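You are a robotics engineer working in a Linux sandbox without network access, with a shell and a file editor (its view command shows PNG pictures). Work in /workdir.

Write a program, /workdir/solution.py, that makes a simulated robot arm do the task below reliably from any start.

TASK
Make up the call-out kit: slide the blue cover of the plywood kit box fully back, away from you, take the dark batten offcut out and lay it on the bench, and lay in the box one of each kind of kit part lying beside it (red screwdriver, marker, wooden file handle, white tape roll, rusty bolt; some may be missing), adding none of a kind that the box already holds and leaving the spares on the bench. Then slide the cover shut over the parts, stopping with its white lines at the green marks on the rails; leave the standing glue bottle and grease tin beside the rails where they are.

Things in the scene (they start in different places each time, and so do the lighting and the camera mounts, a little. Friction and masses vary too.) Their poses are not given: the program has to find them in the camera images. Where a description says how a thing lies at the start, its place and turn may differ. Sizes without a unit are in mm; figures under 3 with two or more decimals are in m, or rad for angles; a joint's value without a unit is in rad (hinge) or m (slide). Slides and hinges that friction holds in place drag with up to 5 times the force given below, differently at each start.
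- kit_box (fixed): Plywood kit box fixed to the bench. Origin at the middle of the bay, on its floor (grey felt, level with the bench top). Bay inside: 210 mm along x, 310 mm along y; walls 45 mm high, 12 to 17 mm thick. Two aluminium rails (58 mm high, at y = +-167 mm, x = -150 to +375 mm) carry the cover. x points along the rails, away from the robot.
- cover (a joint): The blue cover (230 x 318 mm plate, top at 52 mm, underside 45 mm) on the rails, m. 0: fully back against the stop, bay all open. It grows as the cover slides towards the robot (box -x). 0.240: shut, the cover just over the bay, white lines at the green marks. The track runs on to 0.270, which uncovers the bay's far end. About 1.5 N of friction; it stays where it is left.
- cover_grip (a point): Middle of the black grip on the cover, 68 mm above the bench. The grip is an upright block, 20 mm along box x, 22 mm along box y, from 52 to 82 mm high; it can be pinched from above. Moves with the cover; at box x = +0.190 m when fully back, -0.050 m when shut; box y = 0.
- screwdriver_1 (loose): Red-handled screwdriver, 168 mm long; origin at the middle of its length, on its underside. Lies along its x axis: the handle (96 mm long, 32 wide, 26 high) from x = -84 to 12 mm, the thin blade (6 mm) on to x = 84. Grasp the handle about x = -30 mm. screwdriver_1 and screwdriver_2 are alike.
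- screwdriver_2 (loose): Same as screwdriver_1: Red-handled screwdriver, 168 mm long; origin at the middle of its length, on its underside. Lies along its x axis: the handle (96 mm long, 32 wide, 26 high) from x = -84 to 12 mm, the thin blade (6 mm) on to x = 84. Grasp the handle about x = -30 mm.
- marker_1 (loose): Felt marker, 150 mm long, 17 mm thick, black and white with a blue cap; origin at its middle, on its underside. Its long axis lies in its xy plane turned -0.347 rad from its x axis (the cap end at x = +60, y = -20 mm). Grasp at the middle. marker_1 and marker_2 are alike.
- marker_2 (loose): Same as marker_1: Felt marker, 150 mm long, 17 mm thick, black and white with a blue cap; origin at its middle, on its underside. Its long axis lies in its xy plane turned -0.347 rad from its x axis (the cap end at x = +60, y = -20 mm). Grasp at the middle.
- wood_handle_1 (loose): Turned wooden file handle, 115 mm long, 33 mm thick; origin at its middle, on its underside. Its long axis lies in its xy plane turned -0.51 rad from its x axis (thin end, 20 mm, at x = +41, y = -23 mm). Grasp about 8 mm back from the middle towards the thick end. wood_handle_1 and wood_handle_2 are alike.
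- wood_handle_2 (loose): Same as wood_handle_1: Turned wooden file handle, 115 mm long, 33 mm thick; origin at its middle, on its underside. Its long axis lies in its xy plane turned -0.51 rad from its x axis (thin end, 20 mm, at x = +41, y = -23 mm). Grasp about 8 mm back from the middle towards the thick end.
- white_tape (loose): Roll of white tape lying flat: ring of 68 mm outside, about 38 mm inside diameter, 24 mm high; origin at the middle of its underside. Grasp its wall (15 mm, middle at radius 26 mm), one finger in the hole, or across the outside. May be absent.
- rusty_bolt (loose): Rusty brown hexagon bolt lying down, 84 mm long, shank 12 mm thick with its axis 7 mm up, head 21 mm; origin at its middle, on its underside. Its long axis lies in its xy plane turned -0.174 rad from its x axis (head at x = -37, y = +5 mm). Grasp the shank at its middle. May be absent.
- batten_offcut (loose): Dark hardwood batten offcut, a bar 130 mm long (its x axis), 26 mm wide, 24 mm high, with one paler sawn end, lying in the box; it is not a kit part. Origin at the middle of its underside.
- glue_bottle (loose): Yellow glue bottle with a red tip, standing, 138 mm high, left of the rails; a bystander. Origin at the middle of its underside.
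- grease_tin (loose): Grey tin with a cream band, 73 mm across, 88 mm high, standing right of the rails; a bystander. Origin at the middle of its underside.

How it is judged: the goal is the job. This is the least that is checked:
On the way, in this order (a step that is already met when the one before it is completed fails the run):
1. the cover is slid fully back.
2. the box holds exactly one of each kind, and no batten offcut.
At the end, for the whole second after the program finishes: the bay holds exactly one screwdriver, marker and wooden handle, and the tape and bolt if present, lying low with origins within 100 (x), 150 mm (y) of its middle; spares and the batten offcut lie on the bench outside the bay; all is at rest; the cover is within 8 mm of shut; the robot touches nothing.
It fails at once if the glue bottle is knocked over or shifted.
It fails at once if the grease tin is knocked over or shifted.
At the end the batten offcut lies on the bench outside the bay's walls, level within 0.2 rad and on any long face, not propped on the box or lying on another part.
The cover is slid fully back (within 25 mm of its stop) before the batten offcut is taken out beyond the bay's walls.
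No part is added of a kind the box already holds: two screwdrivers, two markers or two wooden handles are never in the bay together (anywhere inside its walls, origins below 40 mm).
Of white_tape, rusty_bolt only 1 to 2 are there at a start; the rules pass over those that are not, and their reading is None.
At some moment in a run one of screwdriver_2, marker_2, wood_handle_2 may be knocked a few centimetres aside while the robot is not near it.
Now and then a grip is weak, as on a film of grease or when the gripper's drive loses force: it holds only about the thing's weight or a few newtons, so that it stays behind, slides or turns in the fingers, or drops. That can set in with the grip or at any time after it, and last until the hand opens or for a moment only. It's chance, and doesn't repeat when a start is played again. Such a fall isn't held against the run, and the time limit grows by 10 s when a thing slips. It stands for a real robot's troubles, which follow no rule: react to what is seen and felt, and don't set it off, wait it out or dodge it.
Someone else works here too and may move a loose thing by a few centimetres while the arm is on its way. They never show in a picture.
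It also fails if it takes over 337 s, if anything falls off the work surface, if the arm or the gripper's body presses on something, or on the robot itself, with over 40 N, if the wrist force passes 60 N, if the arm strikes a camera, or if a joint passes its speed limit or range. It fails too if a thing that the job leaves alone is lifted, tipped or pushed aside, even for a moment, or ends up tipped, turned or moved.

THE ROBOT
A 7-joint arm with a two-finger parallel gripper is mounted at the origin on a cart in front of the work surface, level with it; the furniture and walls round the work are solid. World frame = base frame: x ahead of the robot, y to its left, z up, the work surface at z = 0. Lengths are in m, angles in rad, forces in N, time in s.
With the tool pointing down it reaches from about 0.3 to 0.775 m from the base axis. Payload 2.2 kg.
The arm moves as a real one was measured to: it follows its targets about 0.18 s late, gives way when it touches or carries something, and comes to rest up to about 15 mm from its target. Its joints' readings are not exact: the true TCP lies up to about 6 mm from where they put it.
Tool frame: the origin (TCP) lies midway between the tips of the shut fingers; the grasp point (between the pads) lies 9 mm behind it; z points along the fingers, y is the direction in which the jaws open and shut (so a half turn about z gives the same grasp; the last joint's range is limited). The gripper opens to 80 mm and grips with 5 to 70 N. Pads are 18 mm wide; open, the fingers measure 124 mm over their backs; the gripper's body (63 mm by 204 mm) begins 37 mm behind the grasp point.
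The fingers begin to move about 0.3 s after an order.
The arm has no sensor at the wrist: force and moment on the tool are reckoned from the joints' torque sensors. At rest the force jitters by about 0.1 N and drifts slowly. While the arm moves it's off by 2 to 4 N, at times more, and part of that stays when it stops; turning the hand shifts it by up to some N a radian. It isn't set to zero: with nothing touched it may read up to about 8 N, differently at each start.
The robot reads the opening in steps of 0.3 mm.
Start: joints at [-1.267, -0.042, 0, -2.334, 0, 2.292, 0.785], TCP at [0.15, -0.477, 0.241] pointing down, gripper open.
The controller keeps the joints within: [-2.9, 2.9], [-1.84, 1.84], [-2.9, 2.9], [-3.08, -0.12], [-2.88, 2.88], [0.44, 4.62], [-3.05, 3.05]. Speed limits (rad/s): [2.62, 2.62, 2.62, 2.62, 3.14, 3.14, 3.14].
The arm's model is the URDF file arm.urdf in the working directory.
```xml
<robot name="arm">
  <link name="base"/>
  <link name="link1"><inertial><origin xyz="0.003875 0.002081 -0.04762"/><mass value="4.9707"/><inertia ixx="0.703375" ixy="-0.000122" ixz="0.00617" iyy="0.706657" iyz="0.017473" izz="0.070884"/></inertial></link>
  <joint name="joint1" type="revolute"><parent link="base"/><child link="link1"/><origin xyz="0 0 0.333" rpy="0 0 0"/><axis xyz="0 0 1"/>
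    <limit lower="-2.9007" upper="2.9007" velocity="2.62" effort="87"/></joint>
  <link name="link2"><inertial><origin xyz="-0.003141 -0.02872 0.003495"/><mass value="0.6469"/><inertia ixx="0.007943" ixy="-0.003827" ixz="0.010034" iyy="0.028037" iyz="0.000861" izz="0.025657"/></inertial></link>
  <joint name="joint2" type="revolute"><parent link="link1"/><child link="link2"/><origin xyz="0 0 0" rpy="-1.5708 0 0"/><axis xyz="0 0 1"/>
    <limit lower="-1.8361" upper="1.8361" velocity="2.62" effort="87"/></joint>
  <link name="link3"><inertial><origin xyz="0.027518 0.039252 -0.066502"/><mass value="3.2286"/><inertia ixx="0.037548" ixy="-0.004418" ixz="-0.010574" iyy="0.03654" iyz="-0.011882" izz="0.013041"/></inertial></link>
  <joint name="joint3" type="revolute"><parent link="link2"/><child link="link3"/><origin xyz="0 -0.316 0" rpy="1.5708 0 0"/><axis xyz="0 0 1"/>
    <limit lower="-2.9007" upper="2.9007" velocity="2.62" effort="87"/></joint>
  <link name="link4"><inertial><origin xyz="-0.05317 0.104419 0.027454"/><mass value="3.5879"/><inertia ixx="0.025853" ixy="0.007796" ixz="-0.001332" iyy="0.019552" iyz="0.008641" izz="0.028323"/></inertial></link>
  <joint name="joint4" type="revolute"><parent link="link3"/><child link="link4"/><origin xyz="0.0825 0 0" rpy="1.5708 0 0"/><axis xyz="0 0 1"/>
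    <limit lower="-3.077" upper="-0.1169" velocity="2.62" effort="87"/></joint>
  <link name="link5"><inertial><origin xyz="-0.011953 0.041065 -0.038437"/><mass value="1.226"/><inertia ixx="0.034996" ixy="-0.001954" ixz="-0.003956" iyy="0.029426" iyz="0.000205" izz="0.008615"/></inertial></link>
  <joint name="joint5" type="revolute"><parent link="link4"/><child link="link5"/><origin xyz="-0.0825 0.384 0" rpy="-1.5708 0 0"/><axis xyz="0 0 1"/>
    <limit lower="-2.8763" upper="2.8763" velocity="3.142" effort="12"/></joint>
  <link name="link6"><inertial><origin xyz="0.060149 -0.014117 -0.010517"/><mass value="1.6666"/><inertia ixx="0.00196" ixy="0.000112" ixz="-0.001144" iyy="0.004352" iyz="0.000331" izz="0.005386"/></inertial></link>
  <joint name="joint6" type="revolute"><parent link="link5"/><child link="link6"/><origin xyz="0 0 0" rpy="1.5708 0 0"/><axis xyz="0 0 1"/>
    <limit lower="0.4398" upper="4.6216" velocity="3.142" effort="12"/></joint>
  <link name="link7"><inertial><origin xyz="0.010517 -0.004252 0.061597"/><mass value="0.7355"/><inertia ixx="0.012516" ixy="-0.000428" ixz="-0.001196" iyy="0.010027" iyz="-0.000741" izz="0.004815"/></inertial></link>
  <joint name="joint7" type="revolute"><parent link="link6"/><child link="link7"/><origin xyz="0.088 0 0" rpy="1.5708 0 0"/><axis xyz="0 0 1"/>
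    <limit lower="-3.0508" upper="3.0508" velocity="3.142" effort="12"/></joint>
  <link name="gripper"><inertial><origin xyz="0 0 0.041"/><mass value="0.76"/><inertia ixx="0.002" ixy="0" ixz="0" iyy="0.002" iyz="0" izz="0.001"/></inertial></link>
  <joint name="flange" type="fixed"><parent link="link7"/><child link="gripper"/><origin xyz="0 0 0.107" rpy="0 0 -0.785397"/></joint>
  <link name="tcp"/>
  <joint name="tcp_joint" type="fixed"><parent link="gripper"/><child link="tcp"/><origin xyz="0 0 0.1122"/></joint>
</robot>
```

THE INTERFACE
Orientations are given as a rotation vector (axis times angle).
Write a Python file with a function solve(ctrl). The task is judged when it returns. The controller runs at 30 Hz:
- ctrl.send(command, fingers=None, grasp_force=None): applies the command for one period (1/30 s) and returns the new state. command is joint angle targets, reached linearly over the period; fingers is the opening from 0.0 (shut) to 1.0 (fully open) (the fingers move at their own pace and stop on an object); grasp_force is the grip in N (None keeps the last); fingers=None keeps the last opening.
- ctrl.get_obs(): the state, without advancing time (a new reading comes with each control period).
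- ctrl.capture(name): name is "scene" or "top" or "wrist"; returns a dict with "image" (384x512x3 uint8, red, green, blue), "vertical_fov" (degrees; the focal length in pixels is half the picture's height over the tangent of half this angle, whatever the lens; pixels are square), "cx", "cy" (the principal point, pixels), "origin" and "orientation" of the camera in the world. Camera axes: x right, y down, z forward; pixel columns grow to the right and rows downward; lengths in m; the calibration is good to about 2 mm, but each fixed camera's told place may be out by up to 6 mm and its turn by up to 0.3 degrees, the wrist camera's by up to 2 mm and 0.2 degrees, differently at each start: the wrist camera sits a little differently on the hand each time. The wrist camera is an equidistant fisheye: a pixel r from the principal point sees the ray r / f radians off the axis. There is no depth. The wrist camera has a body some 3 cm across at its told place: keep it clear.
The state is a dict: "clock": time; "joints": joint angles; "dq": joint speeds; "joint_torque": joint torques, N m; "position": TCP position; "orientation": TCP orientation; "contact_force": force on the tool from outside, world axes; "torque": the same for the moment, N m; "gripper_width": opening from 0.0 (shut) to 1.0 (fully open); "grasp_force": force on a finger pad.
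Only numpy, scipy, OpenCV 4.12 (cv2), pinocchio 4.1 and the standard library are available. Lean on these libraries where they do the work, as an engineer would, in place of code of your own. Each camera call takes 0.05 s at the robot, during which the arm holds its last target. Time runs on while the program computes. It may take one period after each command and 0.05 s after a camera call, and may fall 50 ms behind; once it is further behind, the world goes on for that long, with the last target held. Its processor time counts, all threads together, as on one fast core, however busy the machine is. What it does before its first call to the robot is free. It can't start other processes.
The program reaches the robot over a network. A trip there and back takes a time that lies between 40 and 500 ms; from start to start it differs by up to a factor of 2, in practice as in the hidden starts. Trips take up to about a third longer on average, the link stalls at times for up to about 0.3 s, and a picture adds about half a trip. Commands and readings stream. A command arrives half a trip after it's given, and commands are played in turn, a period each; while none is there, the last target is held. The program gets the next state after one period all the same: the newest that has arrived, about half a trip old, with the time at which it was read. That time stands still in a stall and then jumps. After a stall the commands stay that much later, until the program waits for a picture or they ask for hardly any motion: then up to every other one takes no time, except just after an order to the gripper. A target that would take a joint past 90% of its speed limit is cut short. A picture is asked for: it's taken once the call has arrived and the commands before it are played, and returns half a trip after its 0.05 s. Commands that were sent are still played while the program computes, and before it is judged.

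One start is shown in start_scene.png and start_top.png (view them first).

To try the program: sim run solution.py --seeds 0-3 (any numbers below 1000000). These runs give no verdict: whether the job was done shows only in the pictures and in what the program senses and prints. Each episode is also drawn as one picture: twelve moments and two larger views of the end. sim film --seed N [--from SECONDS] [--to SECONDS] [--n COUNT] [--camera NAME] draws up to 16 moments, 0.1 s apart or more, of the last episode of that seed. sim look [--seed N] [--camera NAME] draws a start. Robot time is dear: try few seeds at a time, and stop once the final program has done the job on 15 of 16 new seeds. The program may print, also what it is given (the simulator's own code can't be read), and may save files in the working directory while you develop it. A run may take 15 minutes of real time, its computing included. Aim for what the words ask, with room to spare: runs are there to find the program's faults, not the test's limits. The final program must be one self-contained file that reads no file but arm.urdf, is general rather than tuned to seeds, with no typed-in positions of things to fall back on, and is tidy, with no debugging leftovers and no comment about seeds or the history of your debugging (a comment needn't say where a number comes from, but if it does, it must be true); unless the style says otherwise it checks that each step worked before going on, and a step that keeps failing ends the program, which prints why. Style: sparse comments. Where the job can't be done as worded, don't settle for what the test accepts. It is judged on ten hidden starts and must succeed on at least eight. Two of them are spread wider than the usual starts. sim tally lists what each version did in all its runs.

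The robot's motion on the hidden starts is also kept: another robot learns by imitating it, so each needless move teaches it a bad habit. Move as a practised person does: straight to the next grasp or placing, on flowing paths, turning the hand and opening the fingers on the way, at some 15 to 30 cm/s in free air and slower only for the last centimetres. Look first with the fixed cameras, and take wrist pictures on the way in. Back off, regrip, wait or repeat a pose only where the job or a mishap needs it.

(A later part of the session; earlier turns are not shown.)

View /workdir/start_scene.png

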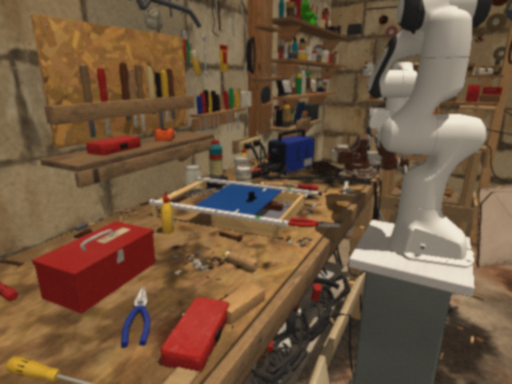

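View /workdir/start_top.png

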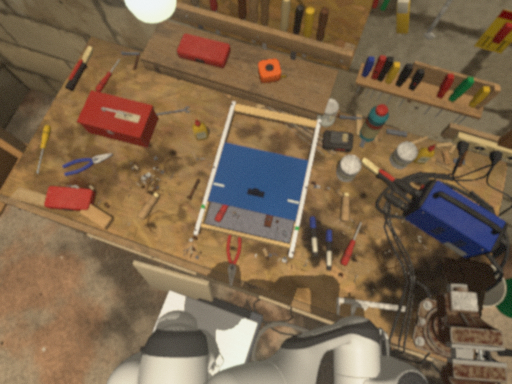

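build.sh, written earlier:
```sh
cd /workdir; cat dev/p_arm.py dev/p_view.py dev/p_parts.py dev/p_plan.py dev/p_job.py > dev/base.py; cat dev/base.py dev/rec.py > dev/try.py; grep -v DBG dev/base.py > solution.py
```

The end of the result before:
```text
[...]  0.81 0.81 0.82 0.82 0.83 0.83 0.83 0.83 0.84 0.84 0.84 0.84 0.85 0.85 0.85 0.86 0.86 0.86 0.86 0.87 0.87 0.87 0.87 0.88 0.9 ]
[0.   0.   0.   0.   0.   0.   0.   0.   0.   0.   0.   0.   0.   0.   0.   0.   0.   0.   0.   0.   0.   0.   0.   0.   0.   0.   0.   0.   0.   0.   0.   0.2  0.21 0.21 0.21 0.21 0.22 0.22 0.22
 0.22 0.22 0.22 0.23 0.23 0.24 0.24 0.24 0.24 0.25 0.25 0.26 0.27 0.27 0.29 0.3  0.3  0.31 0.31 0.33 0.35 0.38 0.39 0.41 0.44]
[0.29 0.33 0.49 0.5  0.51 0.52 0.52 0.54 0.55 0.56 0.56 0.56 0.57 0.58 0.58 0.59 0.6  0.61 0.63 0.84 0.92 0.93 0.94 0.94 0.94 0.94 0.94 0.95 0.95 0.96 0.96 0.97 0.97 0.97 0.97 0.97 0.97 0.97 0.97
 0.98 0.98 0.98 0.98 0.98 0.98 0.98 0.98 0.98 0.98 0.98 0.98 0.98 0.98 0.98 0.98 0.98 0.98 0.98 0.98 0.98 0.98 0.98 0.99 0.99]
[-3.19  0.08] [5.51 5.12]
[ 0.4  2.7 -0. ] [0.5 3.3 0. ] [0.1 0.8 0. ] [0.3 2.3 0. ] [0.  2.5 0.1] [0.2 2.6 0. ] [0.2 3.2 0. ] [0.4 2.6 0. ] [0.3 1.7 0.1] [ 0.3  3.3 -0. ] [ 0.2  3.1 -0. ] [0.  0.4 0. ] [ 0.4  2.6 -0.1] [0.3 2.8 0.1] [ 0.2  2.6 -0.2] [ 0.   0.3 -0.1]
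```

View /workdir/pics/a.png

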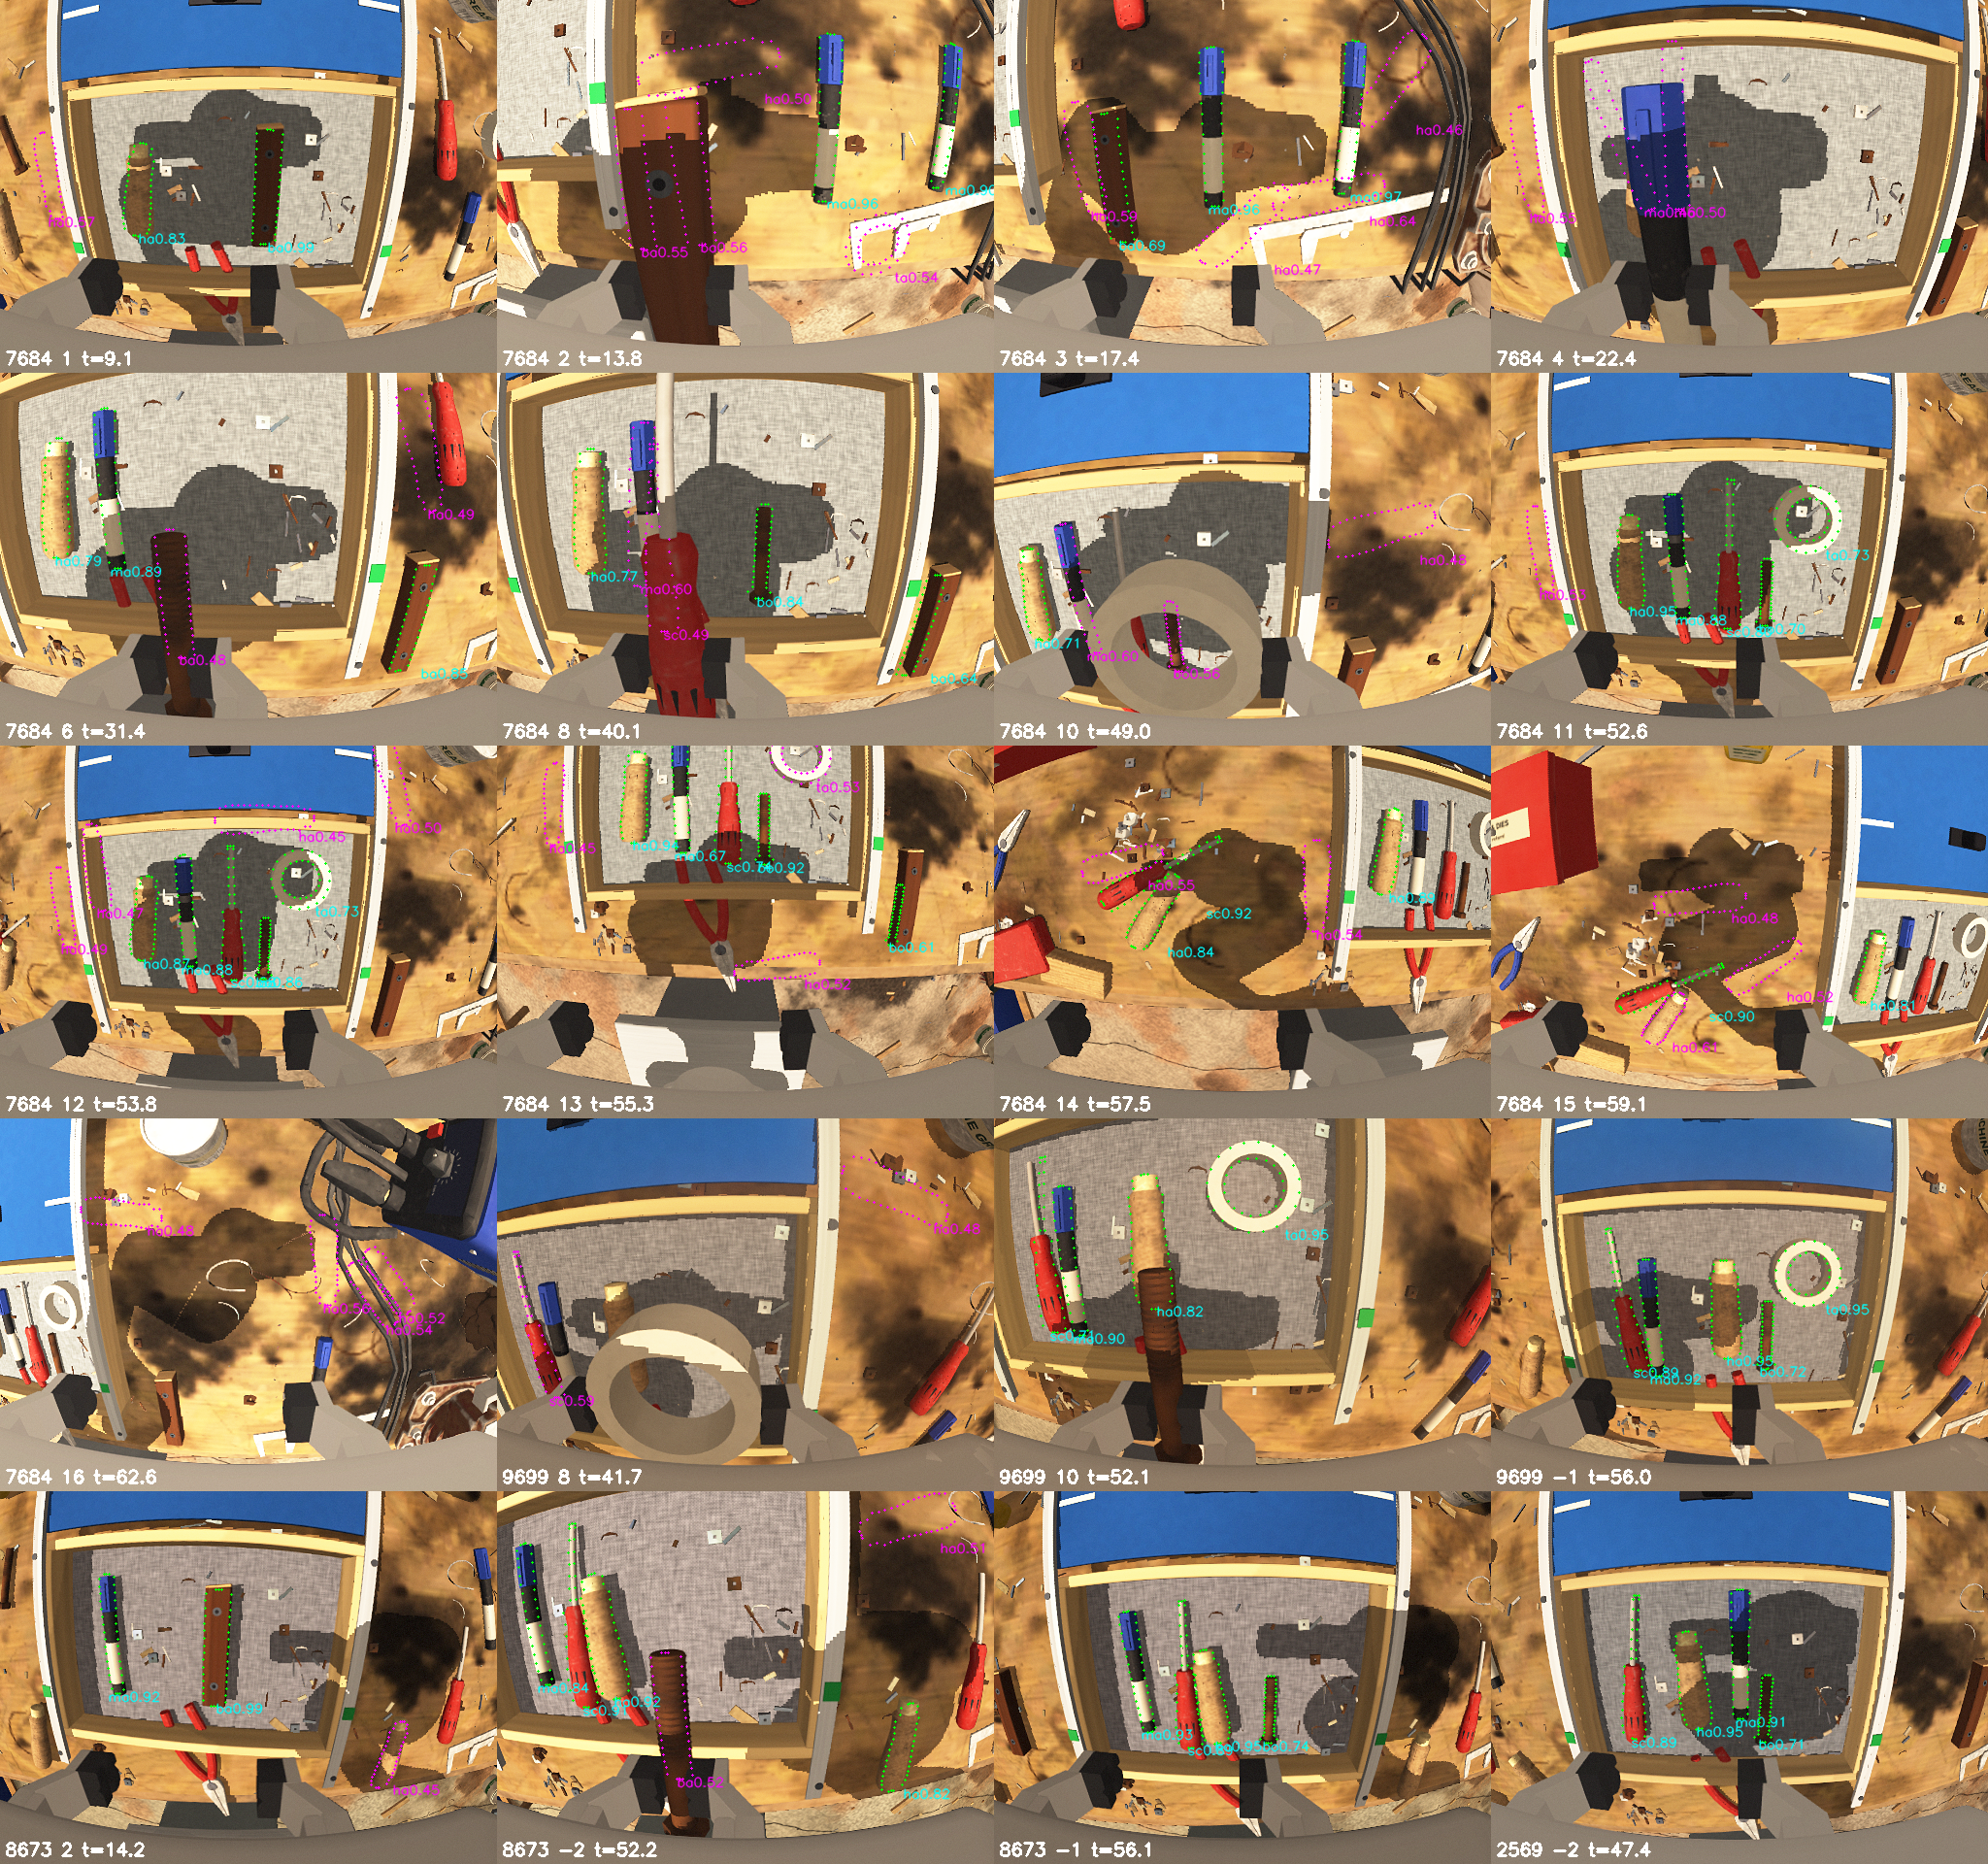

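```bash
cd /workdir; python3 - <<'E'
def sub(f,*pairs):
    s=open(f).read()
    for a,b in pairs:
        assert a in s,(f,a)
        s=s.replace(a,b)
    open(f,'w').write(s)
sub('dev/p_arm.py',('''        self.delay = 0.4
''','''        self.delay = 0.4
        self.aim = np.zeros(3)  # correction to the wrist camera's told place
'''),('''return View(shot, self.obs if camera == "wrist" else None)''','''return View(shot, self.obs, self.aim) if camera == "wrist" else View(shot)'''))
sub('dev/p_view.py',("state=None):","state=None, aim=0.0):"),('np.asarray(shot["origin"])','np.asarray(shot["origin"]) + aim'),('np.asarray(state["position"])','np.asarray(state["position"]) + aim'))
s=open('dev/p_plan.py').read()
i=s.index("    def update(self"); j=s.index("    def _box_solids")
s=s[:i]+'''    def on_track(self, part):
        """Whether it lies between the rails, where the cover comes to stand over it."""
        x, y = self.box.local(part.xy)
        return x > BAY[0] + 0.01 and abs(y) < RAIL_Y

    def way_out(self, part):
        """The sideways shift that takes the part out from under a rail."""
        x, y = self.box.local(part.outline()).T
        side = np.sign(y.mean())
        if x.min() < BAY[0] - 0.03:
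            return np.zeros(2)
        if self.on_track(part):
            shift = min(RAIL_Y - 0.016 - (side * y).max(), 0)
        else:
            shift = max(RAIL_Y + 0.016 - (side * y).min(), 0)
        return side * shift * heading(self.box.yaw + np.pi / 2)

    def shift(self, by):
        for part in self.parts:
            part.xy = part.xy + by
        self.bystanders = [(xy + by, radius, top) for xy, radius, top in self.bystanders]

    def update(self, plan):
        """Merges a wrist picture into what is known; parts stay in the order in which they were laid."""
        def gap(a, b):
            return np.linalg.norm(a.xy - b.xy)

        def same(old, new):
            return old.kind is new.kind and gap(old, new) < 0.03 and new.covers(old) + old.covers(new) > 0

        def near(part):
            return np.linalg.norm(part.xy - plan.view.origin[:2]) < 0.8 * plan.view.origin[2]

        found = distinct(part for kind in KINDS for part in plan.find(kind, 0.45))
        found = [new for new in found if near(new) and plan.shows(new) > 0.6
                 and (new.score > new.kind.enough[1] or any(same(old, new) for old in self.parts))]
        self.fresh, unmatched = [], list(self.parts)
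        pairs = [(old, new) for old in self.parts for new in found if old.kind is new.kind and gap(old, new) < 0.1]
        for old, new in sorted(pairs, key=lambda pair: gap(*pair) - 0.2 * pair[1].score):
            if old in unmatched and new in found:
                unmatched.remove(old)
                found.remove(new)
                if plan.shows(new) > 0.8 or not same(old, new):
                    old.xy, old.yaw, old.score = new.xy, new.yaw, new.score
                    self.fresh.append(old)
        for old in unmatched:
            if near(old) and plan.shows(old) > 0.9:
                self.parts.remove(old)
        for new in found:
            if any(old.covers(new) > 0.55 and old.score > new.score for old in self.parts):
                continue
            known = self.of_kind(new.kind)
            if len(known) >= (2 if new.kind in PAIRED else 1):
                stale = min(known, key=lambda part: part.score + self.in_bay(part))
                if not self.in_bay(new) and (stale.score > new.score or self.in_bay(stale)):
                    continue
                self.parts.remove(stale)
            self.parts.append(new)
            self.fresh.append(new)

'''+s[j:]
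s=s.replace("        self.parts = []\n","        self.parts = []\n        self.fresh = []  # the parts seen well in the latest wrist picture\n")
s=s.replace("    width: float\n","    width: float\n    way_out: np.ndarray\n")
s=s.replace("        return cost[i], poses[i], opening[i], Hold(kind, offset[i], wrap(part.yaw - line[i]), depth[i], width[i])","        hold = Hold(kind, offset[i], wrap(part.yaw - line[i]), depth[i], width[i], self.way_out(part))\n        return cost[i], poses[i], opening[i], hold")
s=s.replace("(-0.045, -0.045 * side)","(-0.04, -0.05 * side)")
open('dev/p_plan.py','w').write(s)
E
cat > dev/p_job.py <<'E'


# ---------------------------------------------------------------- the job

HOVER = 0.16
GRIP_OPENING = 0.05
BUMP = 15.0
TRIES = 6


def backed_off(pose, distance):
    return np.r_[pose[:3] - distance * hand_rotation(pose)[:, 2], pose[3:]]


class Job:
    def __init__(self, ctrl):
        self.arm = Arm(ctrl)
        self.top = self.scene = self.box = None
        self.looked_from = None
        self.aimed = False
        self.wanted = set(PAIRED)
        self.side = 1.0

    def say(self, text):
        print(f"{self.arm.obs['clock']:6.1f} s  {text}")

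    def run(self):
        self.survey()
        self.clear_track()
        self.open_cover()
        self.take_out_batten()
        self.fill_bay()
        self.shut_cover()
        self.say("the kit is made up")

    # -- looking

    def survey(self):
        view = self.arm.look("top")
        self.box = box = Box.find(view)
        box.refine(view)
        self.scene = scene = Scene(box, find_bystanders(view, box))
        self.top = Plan(view, box, np.array([0.53, 0.0]), (0.29, 0.62))
        for part in distinct(part for kind in KIT for part in self.top.find(kind, kind.enough[0])):
            if not scene.in_bay(part) and len(scene.of_kind(part.kind)) < (2 if part.kind in PAIRED else 1):
                scene.parts.append(part)
        self.say("on the bench: " + ", ".join(part.kind.name for part in scene.parts))
        seen_from_top = box.xy.copy()
        self.look_at_cover()
        scene.shift(box.xy - seen_from_top)

    def take_in(self, view):
        corners = turn(grid([-0.62, 0.62], [-0.85, 0.85]) * view.origin[2], self.arm.pose[3])
        self.scene.update(Plan(view, self.box, view.tcp[:2], np.minimum(np.abs(corners).max(axis=0), 0.26)))
        self.looked_from = self.arm.pose.copy()

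    def box_pose(self, x, y, z):
        return np.r_[self.box.world([x, y]), self.box.level + z, self.box.yaw, 0]

    def read_cover(self):
        view = self.arm.look()
        if not (self.box.refine(view) or self.box.refine(view, travel=0.07)):
            self.travel(self.box_pose(0.06, 0.01, 0.3))
            view = self.arm.look()
            self.box.cover = SHUT / 2
            if not self.box.refine(view, travel=0.16):
                raise Failure("the cover's white lines are not in view")
        return view

    def look_at_cover(self):
        self.travel(self.box_pose(min(GRIP_BACK - self.box.cover - 0.025, 0.1), 0.02, 0.18), GRIP_OPENING)
        self.read_cover()

    def inspect_bay(self, opening):
        self.travel(self.box_pose(0.05, 0.01, 0.215), opening)
        view = self.read_cover()
        if self.box.cover < 0.03:
            self.take_in(view)

    def search(self, kind):
        """Looks over the bench until one more part of this kind turns up."""
        self.say(f"looking for the {kind.name}")
        known = self.scene.of_kind(kind)
        stops = [self.box_pose(x, y, 0.25) for x, y in (
            (-0.08, -0.34), (0.11, -0.34), (0.11, 0.31), (-0.08, 0.31), (-0.14, 0), (0.03, 0))]
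        while stops:
            nearest = np.argmin([np.linalg.norm(stop[:2] - self.arm.pose[:2]) for stop in stops])
            self.travel(stops.pop(nearest), FULL_OPEN)
            self.take_in(self.arm.look())
            if any(part not in known for part in self.scene.of_kind(kind)):
                return True
        return False

    # -- moving

    def rise(self, way_out=(0, 0)):
        """The legs that take the hand up until it is clear of what stands near."""
        pose, level = self.arm.pose, self.box.level
        x, y = self.box.local(pose[:2])
        if pose[2] > level + 0.11:
            return []
        if pose[2] > level + COVER_TOP and abs(y) < 0.02:
            return [(self.box_pose(min(x, GRIP_BACK - 0.05), y, 0.115), MEDIUM)]
        legs = []
        if np.any(way_out):
            pose = pose + np.r_[way_out, 0.004, 0, 0]
            legs.append((pose, SLOW))
        pose = backed_off(pose, 0.03)
        near_bottle = np.linalg.norm(pose[:2] - self.scene.bystanders[0][0]) < 0.2
        return legs + [(pose, MEDIUM), (at_height(pose, level + (HOVER if near_bottle else 0.115)), FAST)]

    def travel(self, pose, opening=None):
        self.arm.move(self.rise() + [(pose, FAST)], opening=opening, lead=0.8)

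    def descend(self, pose, opening, watch):
        near = backed_off(pose, 0.03)
        return self.arm.move([(at_height(near, self.box.level + 0.09), 0.22), (near, MEDIUM),
                              (backed_off(pose, 0.012), 0.11), (pose, SLOW)], watch, opening)

    def wait_for_fingers(self, stroke):
        self.arm.hold(stroke / FINGER_SPEED + 0.2)

    # -- cover

    def slide_cover(self, goal):
        arm, box = self.arm, self.box
        x = GRIP_BACK - box.cover
        grip, end = self.box_pose(x, 0, 0.061), self.box_pose(GRIP_BACK - goal, 0, 0.061)
        arm.opening = GRIP_OPENING
        if not arm.move([(self.box_pose(min(x, GRIP_BACK - 0.015), 0, 0.098), 0.22), (grip, 0.09)],
                        arm.bump_watch(BUMP), opening=0):
            self.say("bumped into something on the way to the cover's grip")
            arm.opening = GRIP_OPENING
            return
        self.wait_for_fingers(0.028)
        way = heading(box.yaw) * np.sign(box.cover - goal)
        rest, drags, nudges = np.array(arm.obs["contact_force"]), [4.0], []

        def lost_grip():
            here = arm.obs["position"][:2]
            if (here - grip[:2]) @ way < 0.01:
                if arm.obs["grasp_force"] > 0.8 * arm.force:
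                    nudges.append(box.local(here)[1])
            elif (end[:2] - here) @ way > 0.04:
                drags.append((rest - arm.obs["contact_force"])[:2] @ way)
            arm.push_goal = np.r_[np.clip(np.median(drags[-12:]), 0, 15) * way, 0]
            return arm.width < 0.012

        held = arm.move([(end, MEDIUM)], lost_grip, blend=0.6)
        for _ in range(2 if held and goal == SHUT else 0):
            arm.settle()
            short = (end[:2] - arm.obs["position"][:2]) @ way
            if abs(short) < 0.0025 or arm.width < 0.012:
                break
            drag = np.median(drags)
            effort = arm.push[:2] @ way + 650 * short - (2 * drag if short < 0 else 0)
            arm.push_goal = np.r_[np.clip(effort, -20, 20) * way, 0]
            arm.hold(0.2)
        arm.opening = GRIP_OPENING
        arm.hold(0.2)
        arm.push_goal = np.zeros(3)
        arm.hold(0.3)
        if not held:
            self.say("the cover's grip slipped")
        box.cover = goal if held else float(np.clip(GRIP_BACK - box.local(arm.obs["position"][:2])[0], 0, 0.27))
        if nudges and not self.aimed:
            # The fixed grip centres the hand, which shows how far the camera's aim was out sideways.
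            self.aimed = True
            arm.aim[:2] = np.clip(np.median(nudges), -0.005, 0.005) * heading(box.yaw + np.pi / 2)
            box.xy = box.xy + arm.aim[:2]
            self.scene.shift(arm.aim[:2])
            self.say(f"DBG aim {arm.aim.round(4)} level {box.level:.4f} drag {np.median(drags):.1f}")
        return held

    def open_cover(self):
        for _ in range(TRIES):
            if not self.slide_cover(0.0):
                self.look_at_cover()
                if self.box.cover > 0.012:
                    continue
            self.inspect_bay(0.054)
            if self.box.cover < 0.012:
                self.say(f"the cover is back ({1000 * self.box.cover:+.0f} mm from its stop)")
                return
        raise Failure("the cover will not slide back")

    def shut_cover(self):
        for _ in range(TRIES):
            self.slide_cover(SHUT)
            self.look_at_cover()
            if abs(self.box.cover - SHUT) < 0.0045:
                self.say(f"the cover is shut (lines {1000 * (self.box.cover - SHUT):+.1f} mm from the marks)")
                return
        raise Failure("the cover will not stop at the green marks")

    # -- parts

    def approach(self, part):
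        """Sees to it that the part has just been seen from close by; False if it is no longer there."""
        arm = self.arm
        for _ in range(3):
            if (np.array_equal(self.looked_from, arm.pose) and part in self.scene.fresh
                    and np.linalg.norm(part.xy - arm.pose[:2]) < (0.15 if part.kind is BATTEN else 0.09)):
                break
            _, pose, opening, _ = self.scene.best_grasp(part)
            xy = part.xy - 0.035 * heading(pose[3])
            self.travel(np.r_[min(xy[0], 0.675), xy[1], self.box.level + HOVER, pose[3], 0], opening)
            self.take_in(arm.look())
            if part not in self.scene.parts:
                return False
            if np.linalg.norm(part.xy - arm.pose[:2]) < 0.09:
                break
        return True

    def pick(self, part):
        arm = self.arm
        cost, pose, opening, hold = self.scene.best_grasp(part)
        if cost > 80:
            raise Failure(f"the hand has no room to reach the {part.kind.name}")
        self.say(f"DBG pick {part.kind.name} {part.score:.2f} cost {cost:.1f} {pose.round(3)} {hold.offset:.3f} {hold.way_out.round(3)}")
        arm.opening = opening
        if abs(pose[3] - arm.pose[3]) > 0.7:
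            self.travel(at_height(pose, self.box.level + HOVER) * [1, 1, 1, 1, 0])
        if not self.descend(pose, 0, arm.bump_watch(BUMP)):
            self.say(f"bumped into something on the way to the {part.kind.name}")
            arm.opening = opening
            return None
        self.wait_for_fingers(opening - hold.width)
        self.scene.parts.remove(part)
        return hold

    def carry(self, hold, choose_place):
        """Lays the held part down where choose_place says; False if it was lost on the way."""
        arm, scene, box = self.arm, self.scene, self.box
        last_held = arm.pose[:2].copy()
        way_out = hold.way_out

        def lost():
            if arm.width > 0.8 * hold.width:
                last_held[:] = arm.obs["position"][:2]
            return arm.width < 0.55 * hold.width

        for attempt in range(2):
            _, pose, _ = choose_place(hold)
            legs, way_out = self.rise(way_out), (0, 0)
            x, y = box.local(arm.pose[:2])
            if x > 0.08 and abs(y) > RAIL_Y > abs(box.local(pose[:2])[1]):
                # Round the corner of the cover, so that nothing can drop on it.
                via = box.world([0.02, np.sign(y) * (RAIL_Y + 0.02)])
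                legs.append((np.r_[via, box.level + 0.14, (arm.pose[3] + pose[3]) / 2, 0], FAST))
            if not arm.move(legs + [(np.r_[pose[:2], box.level + 0.145, pose[3], 0], FAST)], lost):
                break
            view = arm.look()
            if lost():
                break
            for hull in hold.hulls():
                view.hide(hull)
            self.take_in(view)
            cost, pose, opening = choose_place(hold)
            self.say(f"DBG place {hold.kind.name} cost {cost:.1f} {self.box.local(pose[:2]).round(3)} {pose[2:].round(3)} w {arm.width:.4f} " + " ".join(f"{p.kind.name[:2]}{p.score:.2f}" for p in scene.parts if scene.in_bay(p)))
            bumped = arm.bump_watch(BUMP)
            if self.descend(pose, opening, lambda: lost() or bumped()):
                self.wait_for_fingers(opening - hold.width)
                scene.parts.append(hold.part_at(pose))
                return True
            if lost():
                break
            self.say(f"the {hold.kind.name} met something on the way down")
            arm.opening = opening if attempt else 0
            arm.hold(0.6 * attempt)
        self.say(f"lost the {hold.kind.name}")
        above = last_held - 0.035 * heading(arm.pose[3])
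        self.travel(np.r_[min(above[0], 0.66), above[1], box.level + 0.2, arm.pose[3], 0], hold.width + 0.028)
        self.take_in(arm.look())
        return False

    def to_bench(self, hold):
        start, following = self.arm.pose[:2].copy(), self.next_part()
        then = following.xy if following else self.box.xy
        return self.carry(hold, lambda held: self.scene.place_on_bench(held, self.top, start, then))

    def to_bay(self, hold):
        def place(held):
            if any(self.scene.in_bay(part) for part in self.scene.of_kind(held.kind)):
                return self.scene.place_on_bench(held, self.top, self.box.xy, self.box.xy)
            return self.scene.place_in_bay(held, self.side)

        return self.carry(hold, place)

    def clear_track(self):
        """Fetches a tape roll or bolt from between the rails before the cover hides it."""
        scene, box = self.scene, self.box
        moved = False
        for _ in range(TRIES):
            trapped = [part for part in scene.parts if part.kind not in PAIRED and scene.on_track(part)]
            if not trapped:
                if moved:
                    self.look_at_cover()
                return
            moved = True
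            if box.cover < SHUT - 0.02:
                self.slide_cover(SHUT + 0.015)
                self.look_at_cover()
            elif self.approach(trapped[0]):
                hold = self.pick(trapped[0])
                if hold:
                    self.to_bench(hold)
        raise Failure("a part between the rails could not be fetched")

    def take_out_batten(self):
        scene = self.scene
        inside = [part for part in scene.parts if scene.in_bay(part) and part.kind is not BATTEN]
        self.say("in the box: " + (", ".join(part.kind.name for part in inside) or "no kit part"))
        if inside and sum(self.box.local(part.xy)[1] for part in inside) < 0:
            self.side = -1.0
        self.set_batten_aside()

    def set_batten_aside(self):
        scene = self.scene
        for _ in range(TRIES):
            if not scene.of_kind(BATTEN) and not self.search(BATTEN):
                raise Failure("the batten offcut is nowhere to be seen")
            batten = scene.of_kind(BATTEN)[0]
            if not self.approach(batten):
                continue
            if scene.set_aside(batten):
                return
            hold = self.pick(batten)
            if hold and self.to_bench(hold):
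                return
        raise Failure("the batten offcut could not be laid on the bench")

    def missing(self):
        self.wanted |= {part.kind for part in self.scene.parts if part.kind in KIT and part.score > 0.7}
        kinds = self.wanted | {part.kind for part in self.scene.parts}
        return [kind for kind in KIT if kind in kinds
                and not any(self.scene.stowed(part) for part in self.scene.of_kind(kind))]

    def next_part(self):
        """The part to fetch next: one that lies badly in the box, else the handiest on the bench."""
        scene = self.scene
        parts = [part for kind in self.missing() for part in scene.of_kind(kind)]
        parts = [part for part in parts if scene.in_bay(part)] or parts
        return min(parts, default=None, key=lambda part: (
            scene.best_grasp(part)[0] + 12 * np.linalg.norm(part.xy - self.arm.pose[:2])
            + 8 * np.linalg.norm(part.xy - self.box.xy) + 30 * max(0.75 - part.score, 0) + 4 * (part.kind not in PAIRED)))

    def fill_bay(self):
        scene, tries = self.scene, dict.fromkeys(KIT, 0)
        if not (scene.of_kind(TAPE) or scene.of_kind(BOLT)):
            self.search(BOLT)
        while True:
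            if not self.missing():
                if not all(scene.set_aside(batten) for batten in scene.of_kind(BATTEN)):
                    self.set_batten_aside()
                self.inspect_bay(GRIP_OPENING)
                if not self.missing():
                    break
            part = self.next_part()
            kind = part.kind if part else self.missing()[0]
            tries[kind] += 1
            if tries[kind] > TRIES:
                raise Failure(f"the {kind.name} could not be laid in the box")
            if not part:
                if not self.search(kind):
                    raise Failure(f"the {kind.name} is nowhere to be seen")
            elif self.approach(part) and kind in self.missing():
                count = len(scene.of_kind(kind))
                hold = self.pick(part)
                if hold:
                    self.wanted.add(kind)
                    if not self.to_bay(hold) and len(scene.of_kind(kind)) < count:
                        self.search(kind)
        self.say("in the box: " + ", ".join(part.kind.name for part in scene.parts if scene.in_bay(part)))


def solve(ctrl):
    job = Job(ctrl)
    try:
        job.run()
    except Failure as failure:
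        job.say(f"stopped: {failure}")
E
sed -i 's/hold.width + 0.028)/min(hold.width + 0.028, FULL_OPEN))/' dev/p_job.py
sh dev/build.sh; sim run dev/try.py --seeds 6,10,11,38,49,12 | grep -v drawn
```

```text
seed 6: ran (53.76 s, 2.47 s of it while the program computed)
  peaks (forces smoothed over 0.04 s; joint_speed as a share of its limit): {'wrist_N': 20.95, 'joint_speed': 0.41}; upsets: ['screwdriver_2 knocked at 17.1 s']
  printed:
       0.4 s  on the bench: tape, marker, handle, screwdriver, screwdriver, handle, bolt
       8.1 s  DBG aim [0.0001 0.0032 0.    ] level 0.0044 drag 3.9
      10.2 s  the cover is back (-1 mm from its stop)
      10.2 s  in the box: marker
      10.2 s  DBG pick batten 0.99 cost 0.9 [ 0.501 -0.088  0.017  0.085 -0.08 ] 0.000 [0. 0.]
      15.7 s  DBG place batten cost -2.1 [-0.12 -0.36] [ 0.018 -0.045  0.   ] w 0.0257 ma0.95
      19.7 s  DBG pick screwdriver 0.95 cost 0.8 [ 0.381 -0.281  0.015 -0.085  0.08 ] -0.035 [0. 0.]
      24.7 s  DBG place screwdriver cost 0.7 [-0.035  0.05 ] [ 0.016 -0.045  0.   ] w 0.0230 ma0.95
      29.4 s  DBG pick handle 0.91 cost 4.8 [ 0.56   0.386  0.017 -0.908  0.   ] 0.002 [0. 0.]
      32.3 s  lost the handle
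      34.0 s  DBG pick handle 0.89 cost 4.2 [ 0.56   0.386  0.017 -0.908  0.   ] 0.002 [0. 0.]
      36.0 s  bumped into something on the way to the handle
      38.1 s  DBG pick handle 0.89 cost 4.2 [ 0.56   0.386  0.017 -0.898  0.   ] 0.002 [0. 0.]
      39.9 s  bumped into something on the way to the handle
      41.9 s  DBG pick handle 0.87 cost 3.8 [ 0.561  0.386  0.017 -0.898  0.   ] 0.002 [0. 0.]
      44.7 s  lost the handle
      46.4 s  DBG pick handle 0.88 cost 3.8 [ 0.561  0.385  0.017 -0.908  0.   ] 0.002 [0. 0.]
      48.4 s  bumped into something on the way to the handle
      50.4 s  DBG pick handle 0.89 cost 4.2 [ 0.56   0.387  0.017 -0.908  0.   ] 0.002 [0. 0.]
      52.0 s  bumped into something on the way to the handle
      52.0 s  stopped: the handle could not be laid in the box
    tag 8634
seed 10: ran (39.68 s, 0.87 s of it while the program computed)
  peaks (forces smoothed over 0.04 s; joint_speed as a share of its limit): {'wrist_N': 17.08, 'joint_speed': 0.3}; upsets: ['marker_2 knocked at 14.0 s']
  printed:
       0.3 s  on the bench: marker, marker, screwdriver, screwdriver, handle, bolt
       7.9 s  DBG aim [0.0001 0.0012 0.    ] level 0.0019 drag 2.4
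      38.0 s  stopped: the cover will not slide back
    tag 3797
seed 11: ran (71.07 s, 2.33 s of it while the program computed)
  peaks (forces smoothed over 0.04 s; joint_speed as a share of its limit): {'wrist_N': 10.43, 'joint_speed': 0.5}; upsets: ['wood_handle_2 knocked at 20.1 s']
  printed:
       0.3 s  on the bench: tape, marker, marker, handle, screwdriver, handle, bolt
       7.5 s  DBG aim [0.0005 0.0037 0.    ] level 0.0029 drag 7.5
       9.5 s  the cover is back (-1 mm from its stop)
       9.5 s  in the box: screwdriver
       9.5 s  DBG pick batten 0.94 cost 0.7 [ 0.463 -0.068  0.015 -0.134 -0.08 ] 0.000 [0. 0.]
      15.0 s  DBG place batten cost 1.6 [ 0.14 -0.4 ] [ 0.016 -0.128  0.   ] w 0.0257 sc0.89
      19.1 s  DBG pick marker 0.96 cost 0.1 [ 0.469 -0.472  0.008 -0.219  0.   ] 0.000 [0. 0.]
      24.6 s  DBG place marker cost 1.7 [0.    0.035] [ 0.009 -0.128  0.   ] w 0.0160 sc0.89
      29.3 s  DBG pick handle 0.90 cost 0.8 [ 0.341 -0.235  0.015 -0.155  0.08 ] -0.008 [0. 0.]
      33.8 s  DBG place handle cost 5.2 [-0.008 -0.015] [ 0.016 -0.128  0.   ] w 0.0307 sc0.89 ma1.00
      38.5 s  DBG pick tape 0.99 cost 0.0 [ 0.47  -0.33   0.016 -0.128  0.   ] 0.000 [0. 0.]
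      42.8 s  DBG place tape cost 2.8 [ 0.04  -0.095] [ 0.017 -0.128 -0.08 ] w 0.0663 sc0.89 ma1.00 ha1.00
      47.5 s  DBG pick bolt 0.91 cost 14.9 [ 0.646  0.223  0.008 -0.368 -0.16 ] -0.026 [0. 0.]
      50.6 s  lost the bolt
      51.9 s  DBG pick bolt 0.89 cost 10.2 [ 0.66   0.22   0.008 -0.174 -0.16 ] -0.006 [0. 0.]
      57.7 s  DBG place bolt cost 5.8 [-0.056 -0.075] [ 0.009 -0.128 -0.16 ] w 0.0110 sc0.79 ma0.92 ha0.88 ta0.94
      61.8 s  in the box: screwdriver, marker, handle, tape, bolt
      69.6 s  the cover is shut (lines +3.5 mm from the marks)
      69.6 s  the kit is made up
    tag 3038
seed 38: ran (89.38 s, 2.98 s of it while the program computed)
  peaks (forces smoothed over 0.04 s; joint_speed as a share of its limit): {'wrist_N': 14.59, 'joint_speed': 0.56}; upsets: ['screwdriver_2 was moved 34 mm at 35.1 s']
  printed:
       0.2 s  on the bench: marker, tape, screwdriver, screwdriver, handle, handle
       6.7 s  DBG aim [0.0003 0.0026 0.    ] level 0.0026 drag 6.3
      10.5 s  DBG pick tape 0.84 cost 8.6 [ 0.679 -0.191  0.019 -1.699  0.   ] 0.000 [0.003 0.02 ]
      15.3 s  DBG place tape cost -4.4 [ 0.14 -0.32] [ 0.02  -0.128  0.   ] w 0.0663 
      16.9 s  the tape met something on the way down
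      18.5 s  DBG place tape cost -4.6 [ 0.12 -0.31] [ 0.02  -0.128  0.   ] w 0.0663 
      20.1 s  the tape met something on the way down
      20.6 s  lost the tape
      31.1 s  the cover is back (-1 mm from its stop)
      31.1 s  in the box: marker
      31.1 s  DBG pick batten 0.98 cost 0.0 [ 0.491 -0.05   0.016 -0.159  0.   ] 0.000 [0. 0.]
      36.0 s  DBG place batten cost -1.7 [-0.12  0.26] [ 0.017 -0.13  -0.08 ] w 0.0257 ma0.93
      39.8 s  DBG pick screwdriver 0.94 cost 0.5 [ 0.368  0.329  0.014 -0.439  0.   ] -0.035 [0. 0.]
      44.5 s  DBG place screwdriver cost 1.4 [-0.035  0.04 ] [ 0.015 -0.13   0.   ] w 0.0235 ma0.93
      49.3 s  DBG pick tape 0.82 cost 0.0 [ 0.57  -0.362  0.017 -0.13   0.   ] 0.000 [-0. -0.]
      51.0 s  bumped into something on the way to the tape
      52.8 s  DBG pick tape 0.84 cost 0.0 [ 0.573 -0.382  0.017 -0.13   0.   ] 0.000 [-0. -0.]
      54.5 s  bumped into something on the way to the tape
      56.1 s  DBG pick tape 0.91 cost 0.0 [ 0.573 -0.401  0.017 -0.13   0.   ] 0.000 [-0. -0.]
      57.8 s  bumped into something on the way to the tape
      59.5 s  DBG pick tape 0.98 cost 0.0 [ 0.578 -0.416  0.017 -0.13   0.   ] 0.000 [-0. -0.]
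      62.1 s  lost the tape
      65.4 s  DBG pick handle 0.65 cost 0.5 [ 0.434 -0.408  0.016 -0.449  0.   ] -0.008 [0. 0.]
      68.4 s  lost the handle
      69.7 s  DBG pick handle 0.68 cost 0.4 [ 0.411 -0.396  0.016 -0.414  0.   ] -0.008 [0. 0.]
      74.8 s  DBG place handle cost 5.6 [-0.008 -0.02 ] [ 0.017 -0.13   0.   ] w 0.0313 ma0.93 sc1.00
      79.5 s  DBG pick tape 0.97 cost 0.0 [ 0.576 -0.416  0.017 -0.13   0.   ] 0.000 [-0. -0.]
      82.0 s  lost the tape
      83.5 s  DBG pick tape 0.98 cost 0.0 [ 0.578 -0.431  0.017 -0.13   0.   ] 0.000 [-0. -0.]
      86.3 s  lost the tape
      87.8 s  stopped: the tape could not be laid in the box
    tag 2499
seed 49: ran (58.96 s, 1.65 s of it while the program computed)
  peaks (forces smoothed over 0.04 s; joint_speed as a share of its limit): {'wrist_N': 9.33, 'joint_speed': 0.5}; upsets: ['screwdriver_2 was moved 26 mm at 27.1 s']
  printed:
       0.4 s  on the bench: marker, marker, handle, bolt, screwdriver, screwdriver
       7.9 s  DBG aim [-0.0001  0.0033  0.    ] level 0.0031 drag 4.1
      10.0 s  the cover is back (-1 mm from its stop)
      10.0 s  in the box: handle
      10.0 s  DBG pick batten 0.99 cost 1.0 [ 0.495 -0.06   0.016  0.214 -0.08 ] 0.000 [0. 0.]
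      14.9 s  DBG place batten cost 0.6 [-0.12 -0.23] [0.017 0.015 0.08 ] w 0.0257 ha0.95
      18.7 s  DBG pick marker 0.96 cost 0.2 [ 0.384 -0.304  0.009  0.145  0.   ] 0.000 [0. 0.]
      23.7 s  DBG place marker cost 1.7 [-0.     0.035] [0.01  0.015 0.   ] w 0.0160 ha0.95
      28.6 s  DBG pick screwdriver 0.87 cost 0.1 [ 0.432  0.408  0.014 -0.085  0.   ] -0.035 [0. 0.]
      33.9 s  DBG place screwdriver cost 5.2 [-0.035 -0.015] [0.015 0.015 0.   ] w 0.0233 ha0.83 ma1.00
      39.6 s  DBG pick bolt 0.61 cost 12.7 [ 0.637 -0.229  0.009  3.102 -0.16 ] -0.006 [ 0. -0.]
      45.4 s  DBG place bolt cost 3.4 [-0.034 -0.075] [ 0.01   0.015 -0.16 ] w 0.0110 ha0.83 ma0.90 sc1.00
      49.4 s  in the box: handle, marker, screwdriver, bolt
      57.4 s  the cover is shut (lines +3.1 mm from the marks)
      57.4 s  the kit is made up
    tag 7430
seed 12: ran (62.64 s, 2.74 s of it while the program computed)
  peaks (forces smoothed over 0.04 s; joint_speed as a share of its limit): {'wrist_N': 13.72, 'joint_speed': 0.36}; upsets: ['screwdriver_2 knocked at 13.1 s']
  printed:
       0.3 s  on the bench: marker, handle, bolt, screwdriver, screwdriver, handle
       7.8 s  DBG aim [0.0002 0.0018 0.    ] level 0.0035 drag 3.9
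       9.7 s  the cover is back (-0 mm from its stop)
       9.7 s  in the box: marker
       9.7 s  DBG pick batten 0.99 cost 1.0 [ 0.477 -0.045  0.016  0.085 -0.08 ] 0.000 [0. 0.]
      14.7 s  DBG place batten cost -2.8 [ 0.   -0.24] [ 0.017 -0.093  0.08 ] w 0.0254 ma0.93
      18.6 s  DBG pick handle 0.79 cost 0.8 [ 0.49  -0.317  0.016 -0.654  0.   ] -0.008 [0. 0.]
      23.6 s  DBG place handle cost 0.7 [-0.008  0.05 ] [ 0.017 -0.093  0.   ] w 0.0310 ma0.93
      29.8 s  DBG pick screwdriver 0.93 cost 1.7 [0.543 0.33  0.014 0.06  0.   ] -0.035 [0. 0.]
      34.6 s  DBG place screwdriver cost 4.9 [-0.035 -0.01 ] [ 0.015 -0.093  0.   ] w 0.0233 ma0.89 ha1.00
      39.0 s  DBG pick bolt 0.91 cost 9.0 [ 0.499  0.259  0.009  0.514 -0.16 ] -0.006 [0. 0.]
      43.8 s  DBG place bolt cost 3.9 [-0.046 -0.085] [ 0.01  -0.093 -0.16 ] w 0.0110 ma0.92 ha0.77 sc0.66
      47.9 s  in the box: marker, handle, screwdriver, bolt
      61.2 s  the cover is shut (lines +2.1 mm from the marks)
      61.2 s  the kit is made up
    tag 2000
6 run
```

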